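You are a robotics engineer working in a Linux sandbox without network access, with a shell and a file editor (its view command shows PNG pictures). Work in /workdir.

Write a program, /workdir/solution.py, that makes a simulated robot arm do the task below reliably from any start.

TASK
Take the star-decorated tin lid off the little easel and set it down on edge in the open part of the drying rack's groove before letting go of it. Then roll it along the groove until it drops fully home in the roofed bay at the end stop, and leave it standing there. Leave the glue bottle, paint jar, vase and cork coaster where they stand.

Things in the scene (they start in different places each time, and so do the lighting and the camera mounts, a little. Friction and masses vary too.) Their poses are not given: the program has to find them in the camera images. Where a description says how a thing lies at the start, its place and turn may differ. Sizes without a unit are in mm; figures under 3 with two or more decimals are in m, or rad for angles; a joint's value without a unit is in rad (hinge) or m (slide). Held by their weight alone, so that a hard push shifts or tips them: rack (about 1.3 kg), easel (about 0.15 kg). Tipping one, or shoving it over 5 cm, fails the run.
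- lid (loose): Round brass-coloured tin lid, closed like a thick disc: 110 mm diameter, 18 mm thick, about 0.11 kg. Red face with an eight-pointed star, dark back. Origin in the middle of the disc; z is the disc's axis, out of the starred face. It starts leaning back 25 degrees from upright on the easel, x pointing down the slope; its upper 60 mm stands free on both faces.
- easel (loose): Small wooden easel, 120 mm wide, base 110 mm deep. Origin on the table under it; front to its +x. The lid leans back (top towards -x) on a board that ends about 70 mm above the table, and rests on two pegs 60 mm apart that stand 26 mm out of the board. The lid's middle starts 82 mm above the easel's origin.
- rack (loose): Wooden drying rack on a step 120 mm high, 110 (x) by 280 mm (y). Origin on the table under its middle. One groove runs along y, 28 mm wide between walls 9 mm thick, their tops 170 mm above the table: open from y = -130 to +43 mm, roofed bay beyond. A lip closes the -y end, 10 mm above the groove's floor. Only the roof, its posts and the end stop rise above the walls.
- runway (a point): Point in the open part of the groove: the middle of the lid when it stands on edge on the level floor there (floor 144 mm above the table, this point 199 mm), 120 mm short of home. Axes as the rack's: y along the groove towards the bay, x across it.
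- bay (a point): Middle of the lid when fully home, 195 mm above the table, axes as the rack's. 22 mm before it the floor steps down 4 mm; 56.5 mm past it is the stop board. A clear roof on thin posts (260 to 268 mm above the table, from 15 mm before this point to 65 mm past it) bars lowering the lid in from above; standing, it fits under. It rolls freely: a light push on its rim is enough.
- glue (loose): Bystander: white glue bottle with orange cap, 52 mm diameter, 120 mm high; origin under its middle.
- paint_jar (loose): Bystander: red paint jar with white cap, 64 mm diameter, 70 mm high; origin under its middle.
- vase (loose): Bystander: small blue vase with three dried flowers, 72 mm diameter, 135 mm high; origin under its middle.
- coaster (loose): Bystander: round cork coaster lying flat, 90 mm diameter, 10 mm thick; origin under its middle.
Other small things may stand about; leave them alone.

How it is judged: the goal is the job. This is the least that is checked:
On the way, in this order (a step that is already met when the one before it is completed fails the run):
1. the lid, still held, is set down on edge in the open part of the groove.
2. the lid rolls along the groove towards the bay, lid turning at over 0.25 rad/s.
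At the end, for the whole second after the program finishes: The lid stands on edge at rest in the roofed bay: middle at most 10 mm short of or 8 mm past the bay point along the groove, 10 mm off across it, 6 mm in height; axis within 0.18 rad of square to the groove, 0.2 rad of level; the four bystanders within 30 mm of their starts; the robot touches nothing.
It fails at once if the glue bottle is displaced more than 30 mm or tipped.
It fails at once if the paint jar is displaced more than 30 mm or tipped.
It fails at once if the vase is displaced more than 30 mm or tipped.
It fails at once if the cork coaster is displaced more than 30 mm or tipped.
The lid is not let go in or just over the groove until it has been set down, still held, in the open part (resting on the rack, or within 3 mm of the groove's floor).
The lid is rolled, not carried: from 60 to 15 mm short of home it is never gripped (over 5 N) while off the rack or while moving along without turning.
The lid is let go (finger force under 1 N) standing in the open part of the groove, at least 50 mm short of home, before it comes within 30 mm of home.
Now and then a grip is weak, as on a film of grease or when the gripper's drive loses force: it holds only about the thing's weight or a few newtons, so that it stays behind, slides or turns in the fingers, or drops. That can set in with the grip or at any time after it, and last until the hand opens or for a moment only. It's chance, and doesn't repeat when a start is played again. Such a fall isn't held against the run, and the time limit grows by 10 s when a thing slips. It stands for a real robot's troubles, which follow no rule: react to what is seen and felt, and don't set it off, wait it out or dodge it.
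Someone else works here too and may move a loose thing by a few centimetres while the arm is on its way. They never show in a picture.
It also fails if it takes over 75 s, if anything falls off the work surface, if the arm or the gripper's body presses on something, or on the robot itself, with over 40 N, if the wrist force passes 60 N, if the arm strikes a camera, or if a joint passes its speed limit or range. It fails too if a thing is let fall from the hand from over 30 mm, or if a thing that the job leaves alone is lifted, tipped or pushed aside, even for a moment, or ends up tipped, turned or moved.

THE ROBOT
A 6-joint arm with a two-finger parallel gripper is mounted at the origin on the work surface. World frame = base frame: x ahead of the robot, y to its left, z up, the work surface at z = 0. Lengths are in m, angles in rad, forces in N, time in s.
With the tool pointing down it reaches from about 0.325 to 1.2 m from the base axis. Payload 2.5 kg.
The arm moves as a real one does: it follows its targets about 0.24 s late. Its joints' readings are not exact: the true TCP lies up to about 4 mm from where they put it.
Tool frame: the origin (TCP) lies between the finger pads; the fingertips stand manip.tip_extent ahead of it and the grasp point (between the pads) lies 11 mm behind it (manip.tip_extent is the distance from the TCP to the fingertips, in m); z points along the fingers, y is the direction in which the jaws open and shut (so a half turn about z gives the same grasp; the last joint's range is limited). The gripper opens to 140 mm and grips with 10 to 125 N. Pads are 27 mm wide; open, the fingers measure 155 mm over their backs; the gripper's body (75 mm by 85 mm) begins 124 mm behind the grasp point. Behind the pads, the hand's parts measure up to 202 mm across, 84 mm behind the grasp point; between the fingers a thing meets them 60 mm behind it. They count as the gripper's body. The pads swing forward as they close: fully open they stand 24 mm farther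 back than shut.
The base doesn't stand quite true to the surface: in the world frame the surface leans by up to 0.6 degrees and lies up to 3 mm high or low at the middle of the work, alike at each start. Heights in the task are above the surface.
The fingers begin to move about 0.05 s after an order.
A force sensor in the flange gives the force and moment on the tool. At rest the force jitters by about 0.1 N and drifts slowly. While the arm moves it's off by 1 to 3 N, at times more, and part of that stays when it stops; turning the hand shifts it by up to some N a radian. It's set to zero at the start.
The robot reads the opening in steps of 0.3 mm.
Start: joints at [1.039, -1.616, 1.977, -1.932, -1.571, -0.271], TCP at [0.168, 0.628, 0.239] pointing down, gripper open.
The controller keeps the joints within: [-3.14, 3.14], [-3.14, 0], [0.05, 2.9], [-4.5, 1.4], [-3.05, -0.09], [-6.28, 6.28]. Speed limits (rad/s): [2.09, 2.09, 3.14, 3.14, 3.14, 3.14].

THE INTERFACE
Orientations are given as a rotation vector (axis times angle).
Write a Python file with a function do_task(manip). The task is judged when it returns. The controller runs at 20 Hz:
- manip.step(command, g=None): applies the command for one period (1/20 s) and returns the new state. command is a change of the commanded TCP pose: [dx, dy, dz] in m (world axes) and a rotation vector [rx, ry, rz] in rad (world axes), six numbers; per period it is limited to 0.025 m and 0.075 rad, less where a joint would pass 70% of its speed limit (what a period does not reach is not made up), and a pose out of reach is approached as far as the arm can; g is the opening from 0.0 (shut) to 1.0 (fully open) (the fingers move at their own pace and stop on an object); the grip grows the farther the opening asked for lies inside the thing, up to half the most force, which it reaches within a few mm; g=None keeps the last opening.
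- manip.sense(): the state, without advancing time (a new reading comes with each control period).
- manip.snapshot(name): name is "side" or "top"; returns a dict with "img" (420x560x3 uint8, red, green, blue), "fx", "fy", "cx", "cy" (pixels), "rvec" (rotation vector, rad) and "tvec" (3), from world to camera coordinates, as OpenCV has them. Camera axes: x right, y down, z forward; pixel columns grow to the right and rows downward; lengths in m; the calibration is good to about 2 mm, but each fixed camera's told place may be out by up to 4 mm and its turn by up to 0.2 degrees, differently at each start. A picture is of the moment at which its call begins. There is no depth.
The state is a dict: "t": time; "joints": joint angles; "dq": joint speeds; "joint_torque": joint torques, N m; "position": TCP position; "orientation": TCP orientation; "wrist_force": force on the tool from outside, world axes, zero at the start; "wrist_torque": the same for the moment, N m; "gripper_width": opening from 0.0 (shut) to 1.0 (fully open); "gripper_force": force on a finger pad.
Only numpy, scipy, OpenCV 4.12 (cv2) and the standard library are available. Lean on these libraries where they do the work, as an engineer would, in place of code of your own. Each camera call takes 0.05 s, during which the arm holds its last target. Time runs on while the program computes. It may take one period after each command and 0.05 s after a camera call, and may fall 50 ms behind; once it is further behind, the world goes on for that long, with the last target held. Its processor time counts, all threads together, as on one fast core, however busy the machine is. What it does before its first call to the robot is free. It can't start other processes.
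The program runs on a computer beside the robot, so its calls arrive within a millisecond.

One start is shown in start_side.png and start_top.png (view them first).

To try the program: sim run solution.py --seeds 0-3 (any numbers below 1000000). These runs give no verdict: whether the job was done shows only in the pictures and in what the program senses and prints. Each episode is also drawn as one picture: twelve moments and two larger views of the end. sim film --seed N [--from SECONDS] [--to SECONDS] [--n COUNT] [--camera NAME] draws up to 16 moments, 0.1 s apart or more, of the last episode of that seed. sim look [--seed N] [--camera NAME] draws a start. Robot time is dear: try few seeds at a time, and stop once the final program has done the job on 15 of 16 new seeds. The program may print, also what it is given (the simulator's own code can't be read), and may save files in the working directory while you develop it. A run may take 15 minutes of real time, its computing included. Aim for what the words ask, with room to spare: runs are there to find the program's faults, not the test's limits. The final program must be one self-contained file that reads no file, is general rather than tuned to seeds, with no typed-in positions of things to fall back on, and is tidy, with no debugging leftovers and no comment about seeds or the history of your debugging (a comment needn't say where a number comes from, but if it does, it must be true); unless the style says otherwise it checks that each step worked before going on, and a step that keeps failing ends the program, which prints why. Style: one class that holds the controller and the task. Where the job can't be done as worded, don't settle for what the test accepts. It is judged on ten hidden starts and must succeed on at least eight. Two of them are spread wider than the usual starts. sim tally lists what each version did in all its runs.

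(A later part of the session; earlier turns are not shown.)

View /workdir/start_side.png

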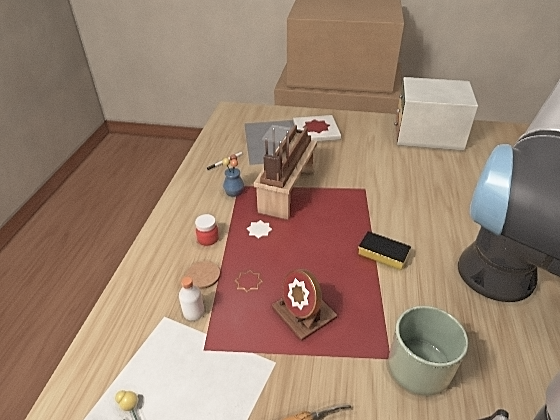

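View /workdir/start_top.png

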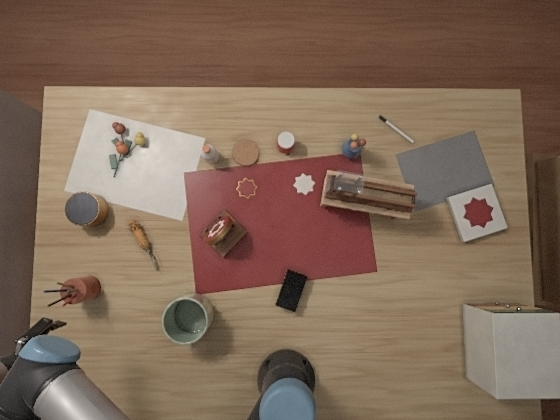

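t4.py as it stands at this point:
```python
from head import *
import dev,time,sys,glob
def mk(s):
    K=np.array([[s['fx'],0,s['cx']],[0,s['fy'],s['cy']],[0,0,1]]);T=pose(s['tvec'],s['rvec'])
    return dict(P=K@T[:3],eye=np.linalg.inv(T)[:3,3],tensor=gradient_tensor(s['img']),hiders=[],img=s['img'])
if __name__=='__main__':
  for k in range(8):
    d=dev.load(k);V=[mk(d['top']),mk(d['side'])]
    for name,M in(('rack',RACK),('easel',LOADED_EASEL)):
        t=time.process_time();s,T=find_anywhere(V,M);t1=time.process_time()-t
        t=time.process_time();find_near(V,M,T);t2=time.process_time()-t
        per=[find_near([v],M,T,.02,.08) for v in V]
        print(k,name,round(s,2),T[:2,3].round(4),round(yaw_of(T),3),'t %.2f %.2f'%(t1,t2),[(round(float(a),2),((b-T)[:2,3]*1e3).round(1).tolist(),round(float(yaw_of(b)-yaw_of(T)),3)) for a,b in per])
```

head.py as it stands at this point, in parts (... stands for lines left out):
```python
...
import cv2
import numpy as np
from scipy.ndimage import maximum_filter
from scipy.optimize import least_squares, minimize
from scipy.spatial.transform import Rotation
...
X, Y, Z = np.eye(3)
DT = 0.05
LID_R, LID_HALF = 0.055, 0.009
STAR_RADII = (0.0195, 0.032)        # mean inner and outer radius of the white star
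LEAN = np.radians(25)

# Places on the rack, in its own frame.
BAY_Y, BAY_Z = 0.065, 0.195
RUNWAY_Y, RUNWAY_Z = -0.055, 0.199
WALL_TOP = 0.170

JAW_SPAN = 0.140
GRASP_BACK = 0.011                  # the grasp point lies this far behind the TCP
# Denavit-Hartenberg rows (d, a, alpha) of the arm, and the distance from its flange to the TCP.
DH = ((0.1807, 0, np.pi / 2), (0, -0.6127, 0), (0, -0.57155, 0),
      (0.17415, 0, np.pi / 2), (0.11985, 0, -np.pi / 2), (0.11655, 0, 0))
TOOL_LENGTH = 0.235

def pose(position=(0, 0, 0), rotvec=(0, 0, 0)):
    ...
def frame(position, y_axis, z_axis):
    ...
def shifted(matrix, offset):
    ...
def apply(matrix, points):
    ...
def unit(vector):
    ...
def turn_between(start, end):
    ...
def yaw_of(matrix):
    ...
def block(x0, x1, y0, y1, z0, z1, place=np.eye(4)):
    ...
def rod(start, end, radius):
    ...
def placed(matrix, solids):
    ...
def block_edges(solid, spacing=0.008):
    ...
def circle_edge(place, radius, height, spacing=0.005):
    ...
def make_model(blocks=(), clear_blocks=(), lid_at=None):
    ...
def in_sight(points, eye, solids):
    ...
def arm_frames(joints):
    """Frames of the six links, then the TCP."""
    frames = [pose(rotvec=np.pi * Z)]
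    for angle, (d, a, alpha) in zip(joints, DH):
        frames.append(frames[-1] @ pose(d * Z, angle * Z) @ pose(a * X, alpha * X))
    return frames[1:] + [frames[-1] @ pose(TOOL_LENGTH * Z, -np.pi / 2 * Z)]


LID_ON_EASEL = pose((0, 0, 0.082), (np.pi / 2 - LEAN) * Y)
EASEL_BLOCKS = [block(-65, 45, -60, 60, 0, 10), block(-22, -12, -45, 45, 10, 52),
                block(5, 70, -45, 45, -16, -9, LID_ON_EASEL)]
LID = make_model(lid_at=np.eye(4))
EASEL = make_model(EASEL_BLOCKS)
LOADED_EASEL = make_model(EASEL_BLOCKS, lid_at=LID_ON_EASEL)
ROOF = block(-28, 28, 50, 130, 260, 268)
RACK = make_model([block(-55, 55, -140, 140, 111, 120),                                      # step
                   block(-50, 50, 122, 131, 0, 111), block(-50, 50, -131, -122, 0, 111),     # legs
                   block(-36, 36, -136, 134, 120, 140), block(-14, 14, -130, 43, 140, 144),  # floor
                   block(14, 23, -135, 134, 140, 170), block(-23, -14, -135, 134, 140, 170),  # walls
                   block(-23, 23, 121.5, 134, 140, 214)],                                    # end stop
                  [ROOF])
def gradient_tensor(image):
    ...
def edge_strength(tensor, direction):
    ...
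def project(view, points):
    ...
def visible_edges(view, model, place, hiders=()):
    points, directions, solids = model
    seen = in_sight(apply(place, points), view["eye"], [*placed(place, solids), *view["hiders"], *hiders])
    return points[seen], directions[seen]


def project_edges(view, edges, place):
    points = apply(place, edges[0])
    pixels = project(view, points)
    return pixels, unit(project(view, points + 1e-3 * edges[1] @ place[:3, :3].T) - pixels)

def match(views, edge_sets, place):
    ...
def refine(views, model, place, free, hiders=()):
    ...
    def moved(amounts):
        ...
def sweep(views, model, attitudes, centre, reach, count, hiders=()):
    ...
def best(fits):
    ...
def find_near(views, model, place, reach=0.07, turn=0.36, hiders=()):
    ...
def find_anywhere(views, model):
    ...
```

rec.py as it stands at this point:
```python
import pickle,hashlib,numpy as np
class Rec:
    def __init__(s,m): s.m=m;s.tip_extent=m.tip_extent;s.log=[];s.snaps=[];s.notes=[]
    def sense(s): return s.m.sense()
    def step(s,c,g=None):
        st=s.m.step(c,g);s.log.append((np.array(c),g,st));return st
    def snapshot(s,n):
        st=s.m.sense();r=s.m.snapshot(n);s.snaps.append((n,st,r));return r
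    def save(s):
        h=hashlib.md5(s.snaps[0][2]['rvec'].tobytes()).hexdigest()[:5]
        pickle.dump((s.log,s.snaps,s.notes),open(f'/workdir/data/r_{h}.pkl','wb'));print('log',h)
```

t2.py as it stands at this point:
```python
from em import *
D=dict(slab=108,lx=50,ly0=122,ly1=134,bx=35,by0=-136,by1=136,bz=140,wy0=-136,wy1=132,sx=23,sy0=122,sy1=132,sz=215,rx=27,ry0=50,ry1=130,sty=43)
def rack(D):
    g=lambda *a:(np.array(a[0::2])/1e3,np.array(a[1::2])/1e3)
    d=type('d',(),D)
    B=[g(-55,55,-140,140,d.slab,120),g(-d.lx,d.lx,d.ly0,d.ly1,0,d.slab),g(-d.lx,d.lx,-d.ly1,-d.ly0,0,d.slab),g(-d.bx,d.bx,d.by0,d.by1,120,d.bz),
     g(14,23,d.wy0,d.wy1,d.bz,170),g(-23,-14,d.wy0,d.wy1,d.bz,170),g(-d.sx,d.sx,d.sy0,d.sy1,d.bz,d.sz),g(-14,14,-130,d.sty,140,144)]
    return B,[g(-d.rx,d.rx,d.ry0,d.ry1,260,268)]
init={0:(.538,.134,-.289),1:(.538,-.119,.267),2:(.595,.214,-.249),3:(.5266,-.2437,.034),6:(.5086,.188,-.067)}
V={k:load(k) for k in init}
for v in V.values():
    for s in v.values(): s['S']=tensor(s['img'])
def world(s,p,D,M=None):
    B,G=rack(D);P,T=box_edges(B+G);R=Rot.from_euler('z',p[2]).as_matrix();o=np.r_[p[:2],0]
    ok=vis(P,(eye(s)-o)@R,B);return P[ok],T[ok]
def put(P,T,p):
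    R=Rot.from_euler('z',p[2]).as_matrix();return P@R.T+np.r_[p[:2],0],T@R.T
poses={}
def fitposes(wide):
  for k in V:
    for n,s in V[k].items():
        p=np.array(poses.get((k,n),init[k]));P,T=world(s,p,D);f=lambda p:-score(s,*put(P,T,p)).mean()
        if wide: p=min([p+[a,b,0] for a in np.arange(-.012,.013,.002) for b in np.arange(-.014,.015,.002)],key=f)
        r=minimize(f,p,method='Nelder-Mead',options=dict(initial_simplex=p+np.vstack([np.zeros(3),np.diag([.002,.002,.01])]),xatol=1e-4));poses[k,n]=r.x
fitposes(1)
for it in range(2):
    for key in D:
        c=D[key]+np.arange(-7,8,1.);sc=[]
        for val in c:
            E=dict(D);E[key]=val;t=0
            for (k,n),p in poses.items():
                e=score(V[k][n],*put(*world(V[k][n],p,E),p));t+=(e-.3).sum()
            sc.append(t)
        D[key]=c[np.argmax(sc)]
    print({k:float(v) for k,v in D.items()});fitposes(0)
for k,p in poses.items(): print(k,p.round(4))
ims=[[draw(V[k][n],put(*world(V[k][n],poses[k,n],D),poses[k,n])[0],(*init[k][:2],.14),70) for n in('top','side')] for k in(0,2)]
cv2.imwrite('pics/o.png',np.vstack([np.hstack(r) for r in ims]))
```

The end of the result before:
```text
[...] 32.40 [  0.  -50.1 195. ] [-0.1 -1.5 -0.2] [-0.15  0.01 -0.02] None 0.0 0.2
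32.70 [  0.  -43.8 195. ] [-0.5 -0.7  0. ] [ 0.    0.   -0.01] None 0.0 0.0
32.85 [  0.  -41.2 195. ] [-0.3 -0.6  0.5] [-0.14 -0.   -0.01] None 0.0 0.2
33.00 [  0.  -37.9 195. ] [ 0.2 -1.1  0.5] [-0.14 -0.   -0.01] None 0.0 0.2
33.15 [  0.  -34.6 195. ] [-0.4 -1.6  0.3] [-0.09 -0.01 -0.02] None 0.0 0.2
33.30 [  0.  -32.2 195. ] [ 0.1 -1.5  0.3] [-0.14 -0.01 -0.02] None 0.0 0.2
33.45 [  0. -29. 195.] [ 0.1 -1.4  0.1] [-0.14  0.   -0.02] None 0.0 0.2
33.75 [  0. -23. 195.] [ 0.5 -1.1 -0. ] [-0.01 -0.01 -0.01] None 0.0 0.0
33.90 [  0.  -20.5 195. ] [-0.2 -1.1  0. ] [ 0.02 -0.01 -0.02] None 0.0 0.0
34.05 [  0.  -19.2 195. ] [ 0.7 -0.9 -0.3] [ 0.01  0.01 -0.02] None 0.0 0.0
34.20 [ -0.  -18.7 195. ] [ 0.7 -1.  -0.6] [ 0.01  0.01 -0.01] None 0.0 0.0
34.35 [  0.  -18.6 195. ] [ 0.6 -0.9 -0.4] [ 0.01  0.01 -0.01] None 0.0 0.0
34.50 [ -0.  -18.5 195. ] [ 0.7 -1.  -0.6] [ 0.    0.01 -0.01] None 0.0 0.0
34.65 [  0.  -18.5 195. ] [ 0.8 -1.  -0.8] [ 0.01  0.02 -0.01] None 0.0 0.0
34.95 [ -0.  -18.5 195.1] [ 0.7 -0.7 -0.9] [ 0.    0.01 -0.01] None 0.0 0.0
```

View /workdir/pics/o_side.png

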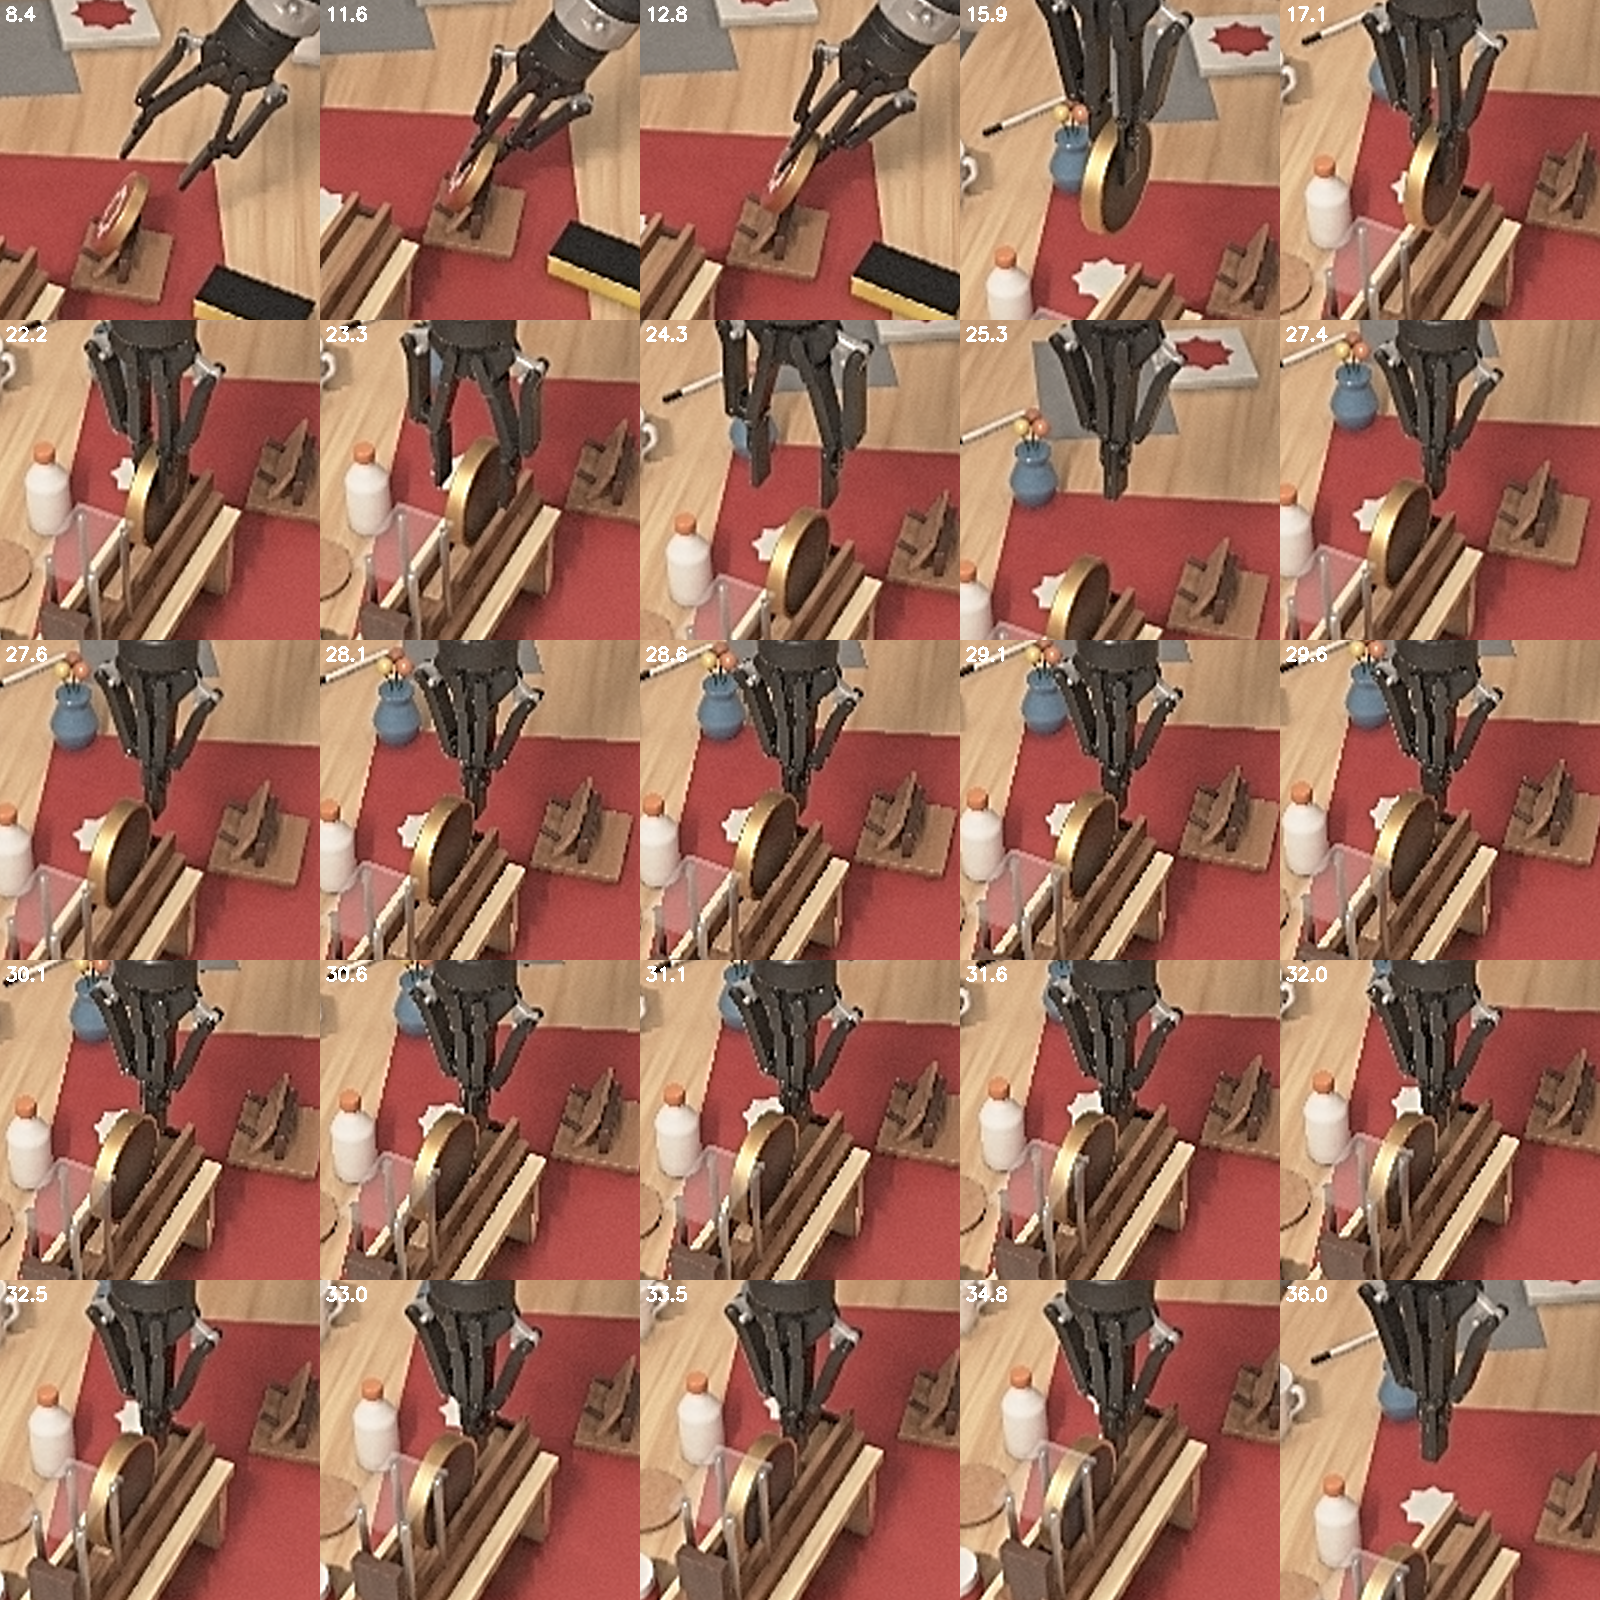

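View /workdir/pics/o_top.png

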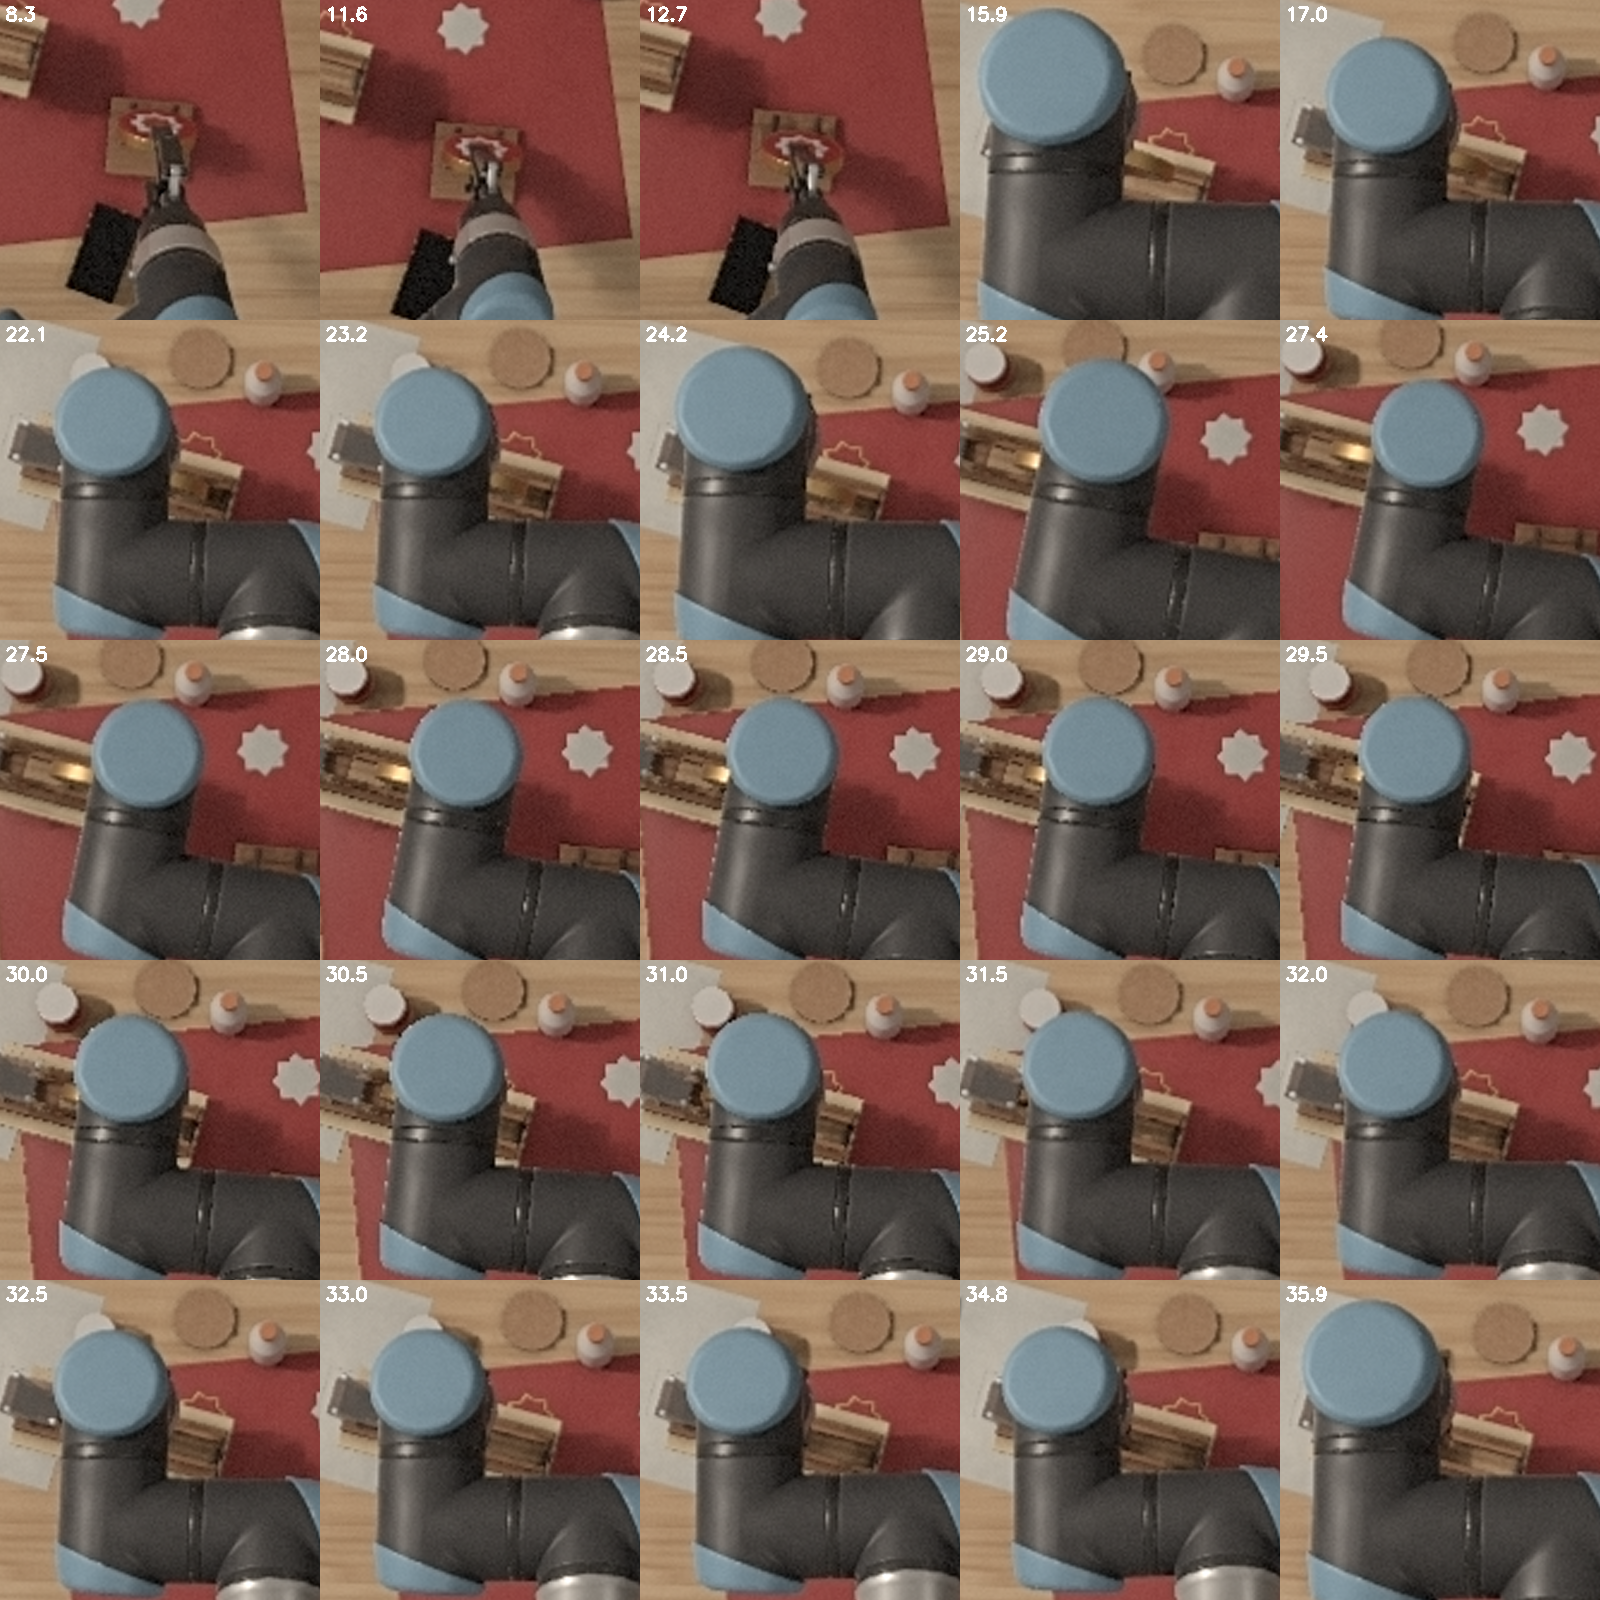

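```bash
cd /workdir; python3 - <<'E'
s=open('head.py').read()
s=s.replace('''    points, directions, solids = model
    seen =''','''    points, directions, solids = model
    for disc, half, is_cylinder in solids:
        if is_cylinder:     # add the two lines where the rim turns out of sight
            eye = apply(np.linalg.inv(place @ disc), view["eye"])
            angles = np.arctan2(eye[1], eye[0]) + np.array([1, -1]) * np.arccos(min(1, half[0] / np.hypot(*eye[:2])))
            outline = [(half[0] * np.cos(a), half[0] * np.sin(a), h)
                       for a in angles for h in np.linspace(-0.7, 0.7, 8) * half[2]]
            points = np.vstack([points, apply(disc, outline)])
            directions = np.vstack([directions, np.tile(disc[:3, 2], (len(outline), 1))])
    seen =''')
s=s.replace('''LID_ON_EASEL = pose''','''def robot_solids(joints, opening):
    """Rough shapes of the arm and hand: what they hide in a picture is not used."""
    frames = arm_frames(joints)
    shoulder, elbow, wrist0, wrist1, wrist2, flange, _ = (f[:3, 3] for f in frames)
    axis, tcp, gap = frames[0][:3, 2], frames[-1], 500 * opening
    return [rod(shoulder + 0.176 * axis, elbow + 0.176 * axis, 0.075),
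            rod(elbow + 0.04 * axis, wrist0 + 0.04 * axis, 0.06),
            rod(wrist0 - 0.02 * axis, wrist1, 0.058),
            rod(1.5 * wrist1 - 0.5 * wrist2, wrist2, 0.055),
            rod(1.5 * wrist2 - 0.5 * flange, flange + 0.1 * tcp[:3, 2], 0.052),
            block(-19, 19, -gap - 50, gap + 50, -140, -55, tcp),
            block(-15, 15, gap, gap + 14, -55, 10, tcp), block(-15, 15, -gap - 14, -gap, -55, 10, tcp)]


LID_ON_EASEL = pose''')
open('head.py','w').write(s)
E
cat > body.py <<'E'


def standing(rack, along, across=0.0, face=1):
    """Pose of the lid on edge in the groove."""
    height = np.interp(along, (BAY_Y - 0.022, BAY_Y), (RUNWAY_Z, BAY_Z))
    return rack @ pose((across, along, height), face * np.pi / 2 * Y)


def find_in_groove(views, rack):
    """Find the lid standing anywhere along the groove; gives (score, pose)."""
    hiders = placed(rack, RACK[2])
    fits = []
    for face in (1, -1):
        for along in np.arange(-0.098, BAY_Y + 0.004, 0.004):
            edge_sets = [visible_edges(view, LID, standing(rack, along, 0, face), hiders) for view in views]
            starts = [standing(rack, along, across, face) for across in (-0.004, -0.002, 0, 0.002, 0.004)]
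            fits.append(best((match(views, edge_sets, start), start) for start in starts))
    return refine(views, LID, best(fits)[1], (1, 2), hiders)


class LidTask:
    """Drives the arm and carries out the task. A step that cannot be done raises RuntimeError."""

    def __init__(self, manip):
        self.manip = manip
        self.state = manip.sense()
        self.target = self.tcp()
        self.pixel_shifts = np.zeros((2, 2))
        self.rack = self.easel = self.lid = None
        self.held = None                # pose of the lid in the tool frame
        self.held_width = 0.0

    def say(self, text):
        print(f"{self.state['t']:5.1f} s  {text}")

    # ---- motion ----

    def tcp(self):
        return pose(self.state["position"], self.state["orientation"])

    def opening(self):
        return self.state["gripper_width"] * JAW_SPAN

    def tick(self, target=None, opening=None):
        """One control period towards a TCP pose and a jaw opening (m)."""
        target = self.target if target is None else target
        command = np.r_[(target - self.target)[:3, 3], turn_between(self.target, target)]
        self.state = self.manip.step(command, None if opening is None else opening / JAW_SPAN)
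        self.target = target

    def wait(self, seconds):
        for _ in range(round(seconds / DT)):
            self.tick()

    def set_jaws(self, opening, speed=0.08):
        start = self.opening()
        for value in np.linspace(start, opening, int(abs(opening - start) / speed / DT) + 2):
            self.tick(opening=float(np.clip(value, 0, JAW_SPAN)))
        self.wait(0.2)

    def lid_lost(self):
        return self.held is not None and self.opening() < self.held_width - 0.008

    def follow(self, path, max_force):
        """Follow poses, one a period. Stops and gives False on a contact or when the lid is lost."""
        forces = [self.state["wrist_force"]]
        for target in path:
            self.tick(target)
            forces.append(self.state["wrist_force"])
            if np.linalg.norm(forces[-1] - np.median(forces[-20:], axis=0)) > max_force:
                self.tick(self.tcp())
                self.wait(0.4)
                return False
            if self.lid_lost():
                return False
        return True

    def line(self, goal, shares):
        start, turn = self.target, turn_between(self.target, goal)
        path = [pose(rotvec=share * turn) @ start for share in shares]
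        for share, target in zip(shares, path):
            target[:3, 3] = start[:3, 3] + share * (goal - start)[:3, 3]
        return path

    def move(self, goal, speed=0.35, max_force=15.0, settle=0.45):
        """A smooth straight move, at no more than this speed."""
        length = np.linalg.norm((goal - self.target)[:3, 3])
        angle = np.linalg.norm(turn_between(self.target, goal))
        count = int(max(np.pi / 2 * length / speed, np.pi / 2 * angle / 1.1, 1.8 * np.sqrt(length)) / DT) + 1
        shares = (1 - np.cos(np.pi * np.arange(1, count + 1) / count)) / 2
        if not self.follow(self.line(goal, shares) + [goal] * round(settle / DT), max_force):
            return False
        if settle and np.linalg.norm((self.tcp() - goal)[:3, 3]) > 0.005:
            self.wait(0.3)              # the controller cut steps short: take up the rest
            self.target = self.tcp()
            return self.follow(self.line(goal, shares) + [goal] * round(settle / DT), max_force)
        return True

    def feel(self, offset, speed=0.01, max_force=3.5):
        """Creep by an offset; gives True if something stopped the move."""
        count = int(np.linalg.norm(offset) / speed / DT) + 1
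        goal = shifted(self.target, offset)
        return not self.follow(self.line(goal, np.arange(1, count + 1) / count) + [goal] * 5, max_force)

    def at_height(self, matrix, height):
        return shifted(matrix, max(height - matrix[2, 3], 0) * Z)

    def travel(self, goal, height, speed=0.35):
        """Up to a clear height, across, and down to the goal."""
        return (self.move(self.at_height(self.target, height), speed, settle=0)
                and self.move(self.at_height(goal, height), speed, settle=0) and self.move(goal, speed))

    def hand_pose(self, position, jaw_axis, pointing):
        """Of the two like hand poses, the one that is the smaller turn away."""
        options = [frame(position, sign * jaw_axis, pointing) for sign in (1, -1)]
        return min(options, key=lambda option: np.linalg.norm(turn_between(self.target, option)))

    # ---- seeing ----

    def look(self):
        """Views from the top and the side camera."""
        hiders = robot_solids(self.state["joints"], self.opening())
        views = []
        for name, (du, dv) in zip(("top", "side"), self.pixel_shifts):
            shot = self.manip.snapshot(name)
            lens = np.array([[shot["fx"], 0, shot["cx"] + du], [0, shot["fy"], shot["cy"] + dv], [0, 0, 1]])
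            camera = pose(shot["tvec"], shot["rvec"])
            views.append({"P": lens @ camera[:3], "eye": np.linalg.inv(camera)[:3, 3],
                          "tensor": gradient_tensor(np.float32(shot["img"])), "hiders": hiders})
        return views

    def survey(self):
        """Find the rack and the easel, and trim both cameras so that they agree on them."""
        views = self.look()
        places, shifts = [], []
        for name, model in (("rack", RACK), ("easel with the lid", LOADED_EASEL)):
            score, place = find_anywhere(views, model)
            if score < FOUND:
                raise RuntimeError(f"the {name} is not to be seen")
            fits = [find_near([view], model, place, 0.012, 0.04)[1] for view in views]
            middles = [fit[:3, 3] + 0.1 * Z for fit in fits]
            agreed = middles[0] + (middles[1] - middles[0]) * (0.5, 0.25, 0)    # the side camera judges y less well
            shifts.append([project(view, middle) - project(view, agreed) for view, middle in zip(views, middles)])
            places.append(shifted(place, agreed - 0.1 * Z - place[:3, 3]))
        self.pixel_shifts = np.mean(shifts, axis=0)
        self.rack, self.easel = places
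        self.lid = self.easel @ LID_ON_EASEL

    def track_rack(self, views):
        """Update the rack's pose; gives how far the groove has moved."""
        score, rack = find_near(views, RACK, self.rack)
        if score < FOUND:
            score, rack = find_anywhere(views, RACK)
        if score < FOUND:
            raise RuntimeError("the rack is no longer to be seen")
        ends = [(0, RUNWAY_Y, 0), (0, BAY_Y, 0)]
        moved = np.linalg.norm(apply(rack, ends) - apply(self.rack, ends), axis=1).max()
        self.say(f"DBG rack {score:.2f} moved {moved*1e3:.1f}")
        self.rack = rack
        return moved

    def track_lid(self, views):
        """Update the pose of the lid on the easel; gives how far it has moved."""
        score, self.easel = find_near(views, LOADED_EASEL, self.easel)
        lid = self.easel @ LID_ON_EASEL
        moved = np.linalg.norm((lid - self.lid)[:3, 3])
        self.say(f"DBG easel {score:.2f} moved {moved*1e3:.1f} lid {refine(views, LID, lid, (0,1,2))[0]:.2f}")
        self.lid = lid
        return moved

    def see_held_lid(self, views):
        """Update the pose of the lid in the hand from the side camera."""
        expected = self.tcp() @ self.held
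        across = self.rack[:3, 0]
        hiders = placed(self.rack, RACK[2])
        lid = frame(expected[:3, 3], np.cross(expected[:3, 2], -Z), expected[:3, 2])
        edge_sets = [visible_edges(views[1], LID, lid, hiders)]
        starts = [shifted(lid, a * across - down * Z)
                  for a in np.arange(-0.01, 0.011, 0.002) for down in np.arange(-0.012, 0.046, 0.003)]
        start = best((match(views[1:], edge_sets, start), start) for start in starts)[1]
        score, lid = refine(views[1:], LID, start, (0, 2), hiders)
        self.say(f"DBG held {score:.2f} {((lid - expected)[:3, 3] @ self.rack[:3, :3] * 1e3).round(1)}")
        if score > FOUND:
            self.held = np.linalg.inv(self.tcp()) @ shifted(expected, (lid - expected)[:3, 3])

    # ---- the task ----

    def face_grasp(self):
        """Hand pose that pinches the two faces of the lid from up its slope."""
        axis = self.lid[:3, 2]
        down = unit(axis * axis[2] - Z)
        return self.hand_pose(self.lid[:3, 3] - (0.025 - GRASP_BACK) * down, axis, down)

    def pick(self):
        self.tick(opening=0.07)
        standoff = pose(-0.075 * Z)
        if not self.travel(self.face_grasp() @ standoff, 0.33):
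            return False
        for _ in range(4):
            if self.track_lid(self.look()) > 0.004:
                self.move(self.face_grasp() @ standoff)
                continue
            grasp, lid = self.face_grasp(), self.lid
            if self.move(grasp, 0.08, max_force=5.0) and self.track_lid(self.look()) < 0.008:
                break
            self.move(self.target @ standoff)
        else:
            return False
        self.set_jaws(0)
        self.say(f"DBG grip {self.opening()*1e3:.1f} {self.state['gripper_force']:.1f}")
        if abs(self.opening() - 2 * LID_HALF) > 0.004 or self.state["gripper_force"] < 25:
            self.set_jaws(0.07)
            self.move(self.target @ standoff)
            return False
        self.held, self.held_width = np.linalg.inv(grasp) @ lid, self.opening()
        return self.move(self.target @ pose(-0.04 * Z), 0.1, settle=0)

    def over_runway(self, lift, across=0.0):
        """Hand pose that holds the lid on edge this far above the runway point."""
        hand = self.hand_pose((0, 0, 0), self.rack[:3, 0], -Z)
        return shifted(hand, apply(self.rack, (across, RUNWAY_Y, RUNWAY_Z + lift)) - (hand @ self.held)[:3, 3])

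    def set_down(self):
        if not self.travel(self.over_runway(0.06), 0.36, 0.25):
            return False
        for across in (0, 0, 0.006, -0.006):
            for _ in range(3):
                views = self.look()
                moved = self.track_rack(views)
                self.see_held_lid(views)
                if moved < 0.006:
                    break
                if not self.move(self.over_runway(0.06)):
                    return False
            touched = not self.move(self.over_runway(0.036, across), 0.1, 5.0, 0) or self.feel(-0.048 * Z, 0.012)
            if self.lid_lost():
                return False
            moved = self.track_rack(self.look())
            offset = apply(np.linalg.inv(self.rack), (self.tcp() @ self.held)[:3, 3]) - (0, RUNWAY_Y, RUNWAY_Z)
            self.say(f"DBG touched {touched} {(offset*1e3).round(1)}")
            if touched and offset[2] < 0.012 and abs(offset[0]) < 0.012:
                self.lid, self.held = self.tcp() @ self.held, None
                self.set_jaws(0.06)
                return self.move(shifted(self.target, 0.07 * Z), settle=0)
            if not self.move(shifted(self.target, (0.06 - offset[2]) * Z), 0.1):
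                return False
        raise RuntimeError("the lid will not go into the groove")

    def pusher(self, along, height, across=0.0):
        return self.hand_pose(apply(self.rack, (across, along, height)), self.rack[:3, 0], -Z)

    def roll_home(self):
        for _ in range(3):
            self.move(self.pusher(-0.17, 0.30))
            self.tick(opening=0)
            views = self.look()
            self.track_rack(views)
            score, self.lid = find_in_groove(views, self.rack)
            across, along, _ = apply(np.linalg.inv(self.rack), self.lid[:3, 3])
            self.say(f"DBG in groove {score:.2f} {across*1e3:.1f} {along*1e3:.1f}")
            if along > BAY_Y - 0.008:
                return
            contact = along - LID_R - 0.0135
            self.move(self.pusher(contact - 0.02, 0.28), settle=0)
            self.move(self.pusher(contact - 0.02, 0.186), 0.12, 5.0)
            ys = np.arange(-0.02, min(0.035, BAY_Y - along - 0.006), 0.07 * DT)
            self.follow([self.pusher(contact + y, 0.186 + max(y + 0.003, 0)) for y in ys], 5.0)
            self.move(shifted(self.target, 0.07 * Z - 0.02 * self.rack[:3, 1]), settle=0)
            for _ in range(8):
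                self.manip.snapshot("side")
                self.wait(0.15)

    def run(self):
        self.survey()
        for _ in range(3):
            if self.pick():
                break
            if self.held is not None: raise RuntimeError("lost")
        if not self.set_down():
            raise RuntimeError("lost")
        self.roll_home()


def do_task(manip):
    task = LidTask(manip)
    try:
        task.run()
    except RuntimeError as error:
        task.say(f"giving up: {error}")
E
sed -i 's/^JAW_SPAN = 0.140/FOUND = 0.36                        # least edge match that counts as having seen a thing\n\nJAW_SPAN = 0.140/' head.py
cat head.py body.py > solution.py
cat > devrun.py <<'E'
import sys;sys.path.insert(0,'/workdir')
import solution
from rec import Rec
def do_task(m):
    r=Rec(m)
    try: solution.do_task(r)
    finally: r.save()
E
sim run devrun.py --seeds 0,3,7 --film
```

```text
seed 0: ran (33.02 s, 4.37 s of it while the program computed)
  peaks (forces smoothed over 0.04 s; joint_speed as a share of its limit): {'wrist_N': 16.89, 'joint_speed': 0.64}
  printed:
      8.9 s  DBG easel 0.59 moved 0.3 lid 0.63
     11.1 s  DBG easel 0.60 moved 0.1 lid 0.65
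     12.5 s  DBG grip 16.9 61.2
     17.8 s  DBG rack 0.53 moved 0.9
     17.8 s  DBG held 0.66 [-5.2 -0.   6.7]
     21.9 s  DBG rack 0.54 moved 0.4
     21.9 s  DBG touched True [ 0.  -0.3  5.2]
     24.6 s  DBG rack 0.54 moved 0.3
     24.6 s  DBG in groove 0.62 2.1 -58.2
     31.1 s  DBG rack 0.55 moved 0.5
     31.1 s  DBG in groove 0.60 3.2 59.3
    log 74dd6
seed 3: stopped at 28.95 s: the force at the wrist passed 60 N (28.95 s, 4.6 s of it while the program computed)
  peaks (forces smoothed over 0.04 s; joint_speed as a share of its limit): {'wrist_N': 64.4, 'joint_speed': 0.31}; upsets: ['rack was moved 25 mm at 16.6 s']
  printed:
      7.5 s  DBG easel 0.61 moved 0.7 lid 0.61
      9.7 s  DBG easel 0.62 moved 0.1 lid 0.61
     11.0 s  DBG grip 16.6 60.8
     17.0 s  DBG rack 0.55 moved 25.1
     17.0 s  DBG held 0.69 [0.7 0.  0.3]
     18.0 s  DBG rack 0.55 moved 0.2
     18.0 s  DBG held 0.64 [-1.   0.  11.9]
     21.4 s  DBG rack 0.55 moved 1.3
     21.4 s  DBG touched True [-1.   0.1 16.5]
     22.8 s  DBG rack 0.54 moved 0.8
     22.8 s  DBG held 0.66 [ 1.1 -0.  16.2]
     24.7 s  DBG rack 0.55 moved 0.4
     24.7 s  DBG touched True [ 0.3 -0.2 32.7]
     25.8 s  DBG rack 0.55 moved 0.2
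     25.8 s  DBG held 0.67 [-1.5  0.  12.6]
     27.1 s  DBG rack 0.54 moved 1.0
     27.1 s  DBG touched True [ 3.6 -0.4 45. ]
     28.1 s  DBG rack 0.54 moved 0.5
     28.1 s  DBG held 0.71 [-1.9 -0.  12.1]
    log b3341
seed 7: ran (33.49 s, 4.89 s of it while the program computed)
  peaks (forces smoothed over 0.04 s; joint_speed as a share of its limit): {'wrist_N': 23.88, 'joint_speed': 0.33}
  printed:
      7.3 s  DBG easel 0.65 moved 1.1 lid 0.68
      9.5 s  DBG easel 0.63 moved 0.4 lid 0.64
     10.9 s  DBG grip 16.6 60.8
     17.3 s  DBG rack 0.49 moved 1.2
     17.3 s  DBG held 0.63 [-0.1  0.   8.6]
     20.7 s  DBG rack 0.50 moved 0.7
     20.7 s  DBG touched True [ 0.7  0.3 13.9]
     22.2 s  DBG rack 0.49 moved 0.2
     22.2 s  DBG held 0.57 [-0.6  0.  11.4]
     24.8 s  DBG rack 0.50 moved 0.8
     24.8 s  DBG touched True [ 0.5  0.5 25.3]
     26.1 s  DBG rack 0.49 moved 1.0
     26.1 s  DBG held 0.54 [-1.4 -0.  10.8]
     27.7 s  DBG rack 0.50 moved 2.3
     27.7 s  DBG touched True [ 2.8  1.  36.5]
     28.8 s  DBG rack 0.50 moved 0.4
     28.8 s  DBG held 0.59 [ 0.2 -0.  -9.6]
     30.9 s  DBG rack 0.50 moved 1.1
     30.9 s  DBG touched True [-5.3 -0.6 26.5]
     32.2 s  giving up: the lid will not go into the groove
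    log 310a3
seed 0 drawn, picture: /workdir/pics/film_12_0.png
seed 3 drawn, picture: /workdir/pics/film_12_3.png
seed 7 drawn, picture: /workdir/pics/film_12_7.png
3 run
```

```bash
cd /workdir; cat > show.py <<'E'
import pickle,sys
from solution import *
from t4 import mk
def crops(h,t0,t1,cams=('side',),k=3,sz=320,cols=5,centre=None):
    log,snaps,notes=pickle.load(open(f'data/r_{h}.pkl','rb'));l=[]
    for n,s,p in snaps:
        if n in cams and t0<=s['t']<=t1:
            v=mk(dict(p,img=np.float32(p['img'])));u=project(v,s['position']-.03*Z if centre is None else np.array(centre))
            im=cv2.warpAffine(p['img'],np.array([[k,0,sz/2-k*u[0]],[0,k,sz/2-k*u[1]]]),(sz,sz),flags=cv2.INTER_CUBIC)[...,::-1].copy();cv2.putText(im,h+' %.1f'%s['t'],(5,20),0,.6,(255,255,255),2);l.append(im)
    return l
def save(l,cols=5):
    l=l+[l[0]*0]*(-len(l)%cols);cv2.imwrite('pics/o.png',np.vstack([np.hstack(l[i:i+cols]) for i in range(0,len(l),cols)]))
E
python3 -c "
from show import *
save(crops('b3341',16,23.5)[:5]+crops('310a3',16,26.5)[:5]+crops('74dd6',17,22)+crops('74dd6',24,33,centre=(.535,.14,.2),k=2.8))"
```

View /workdir/pics/o.png

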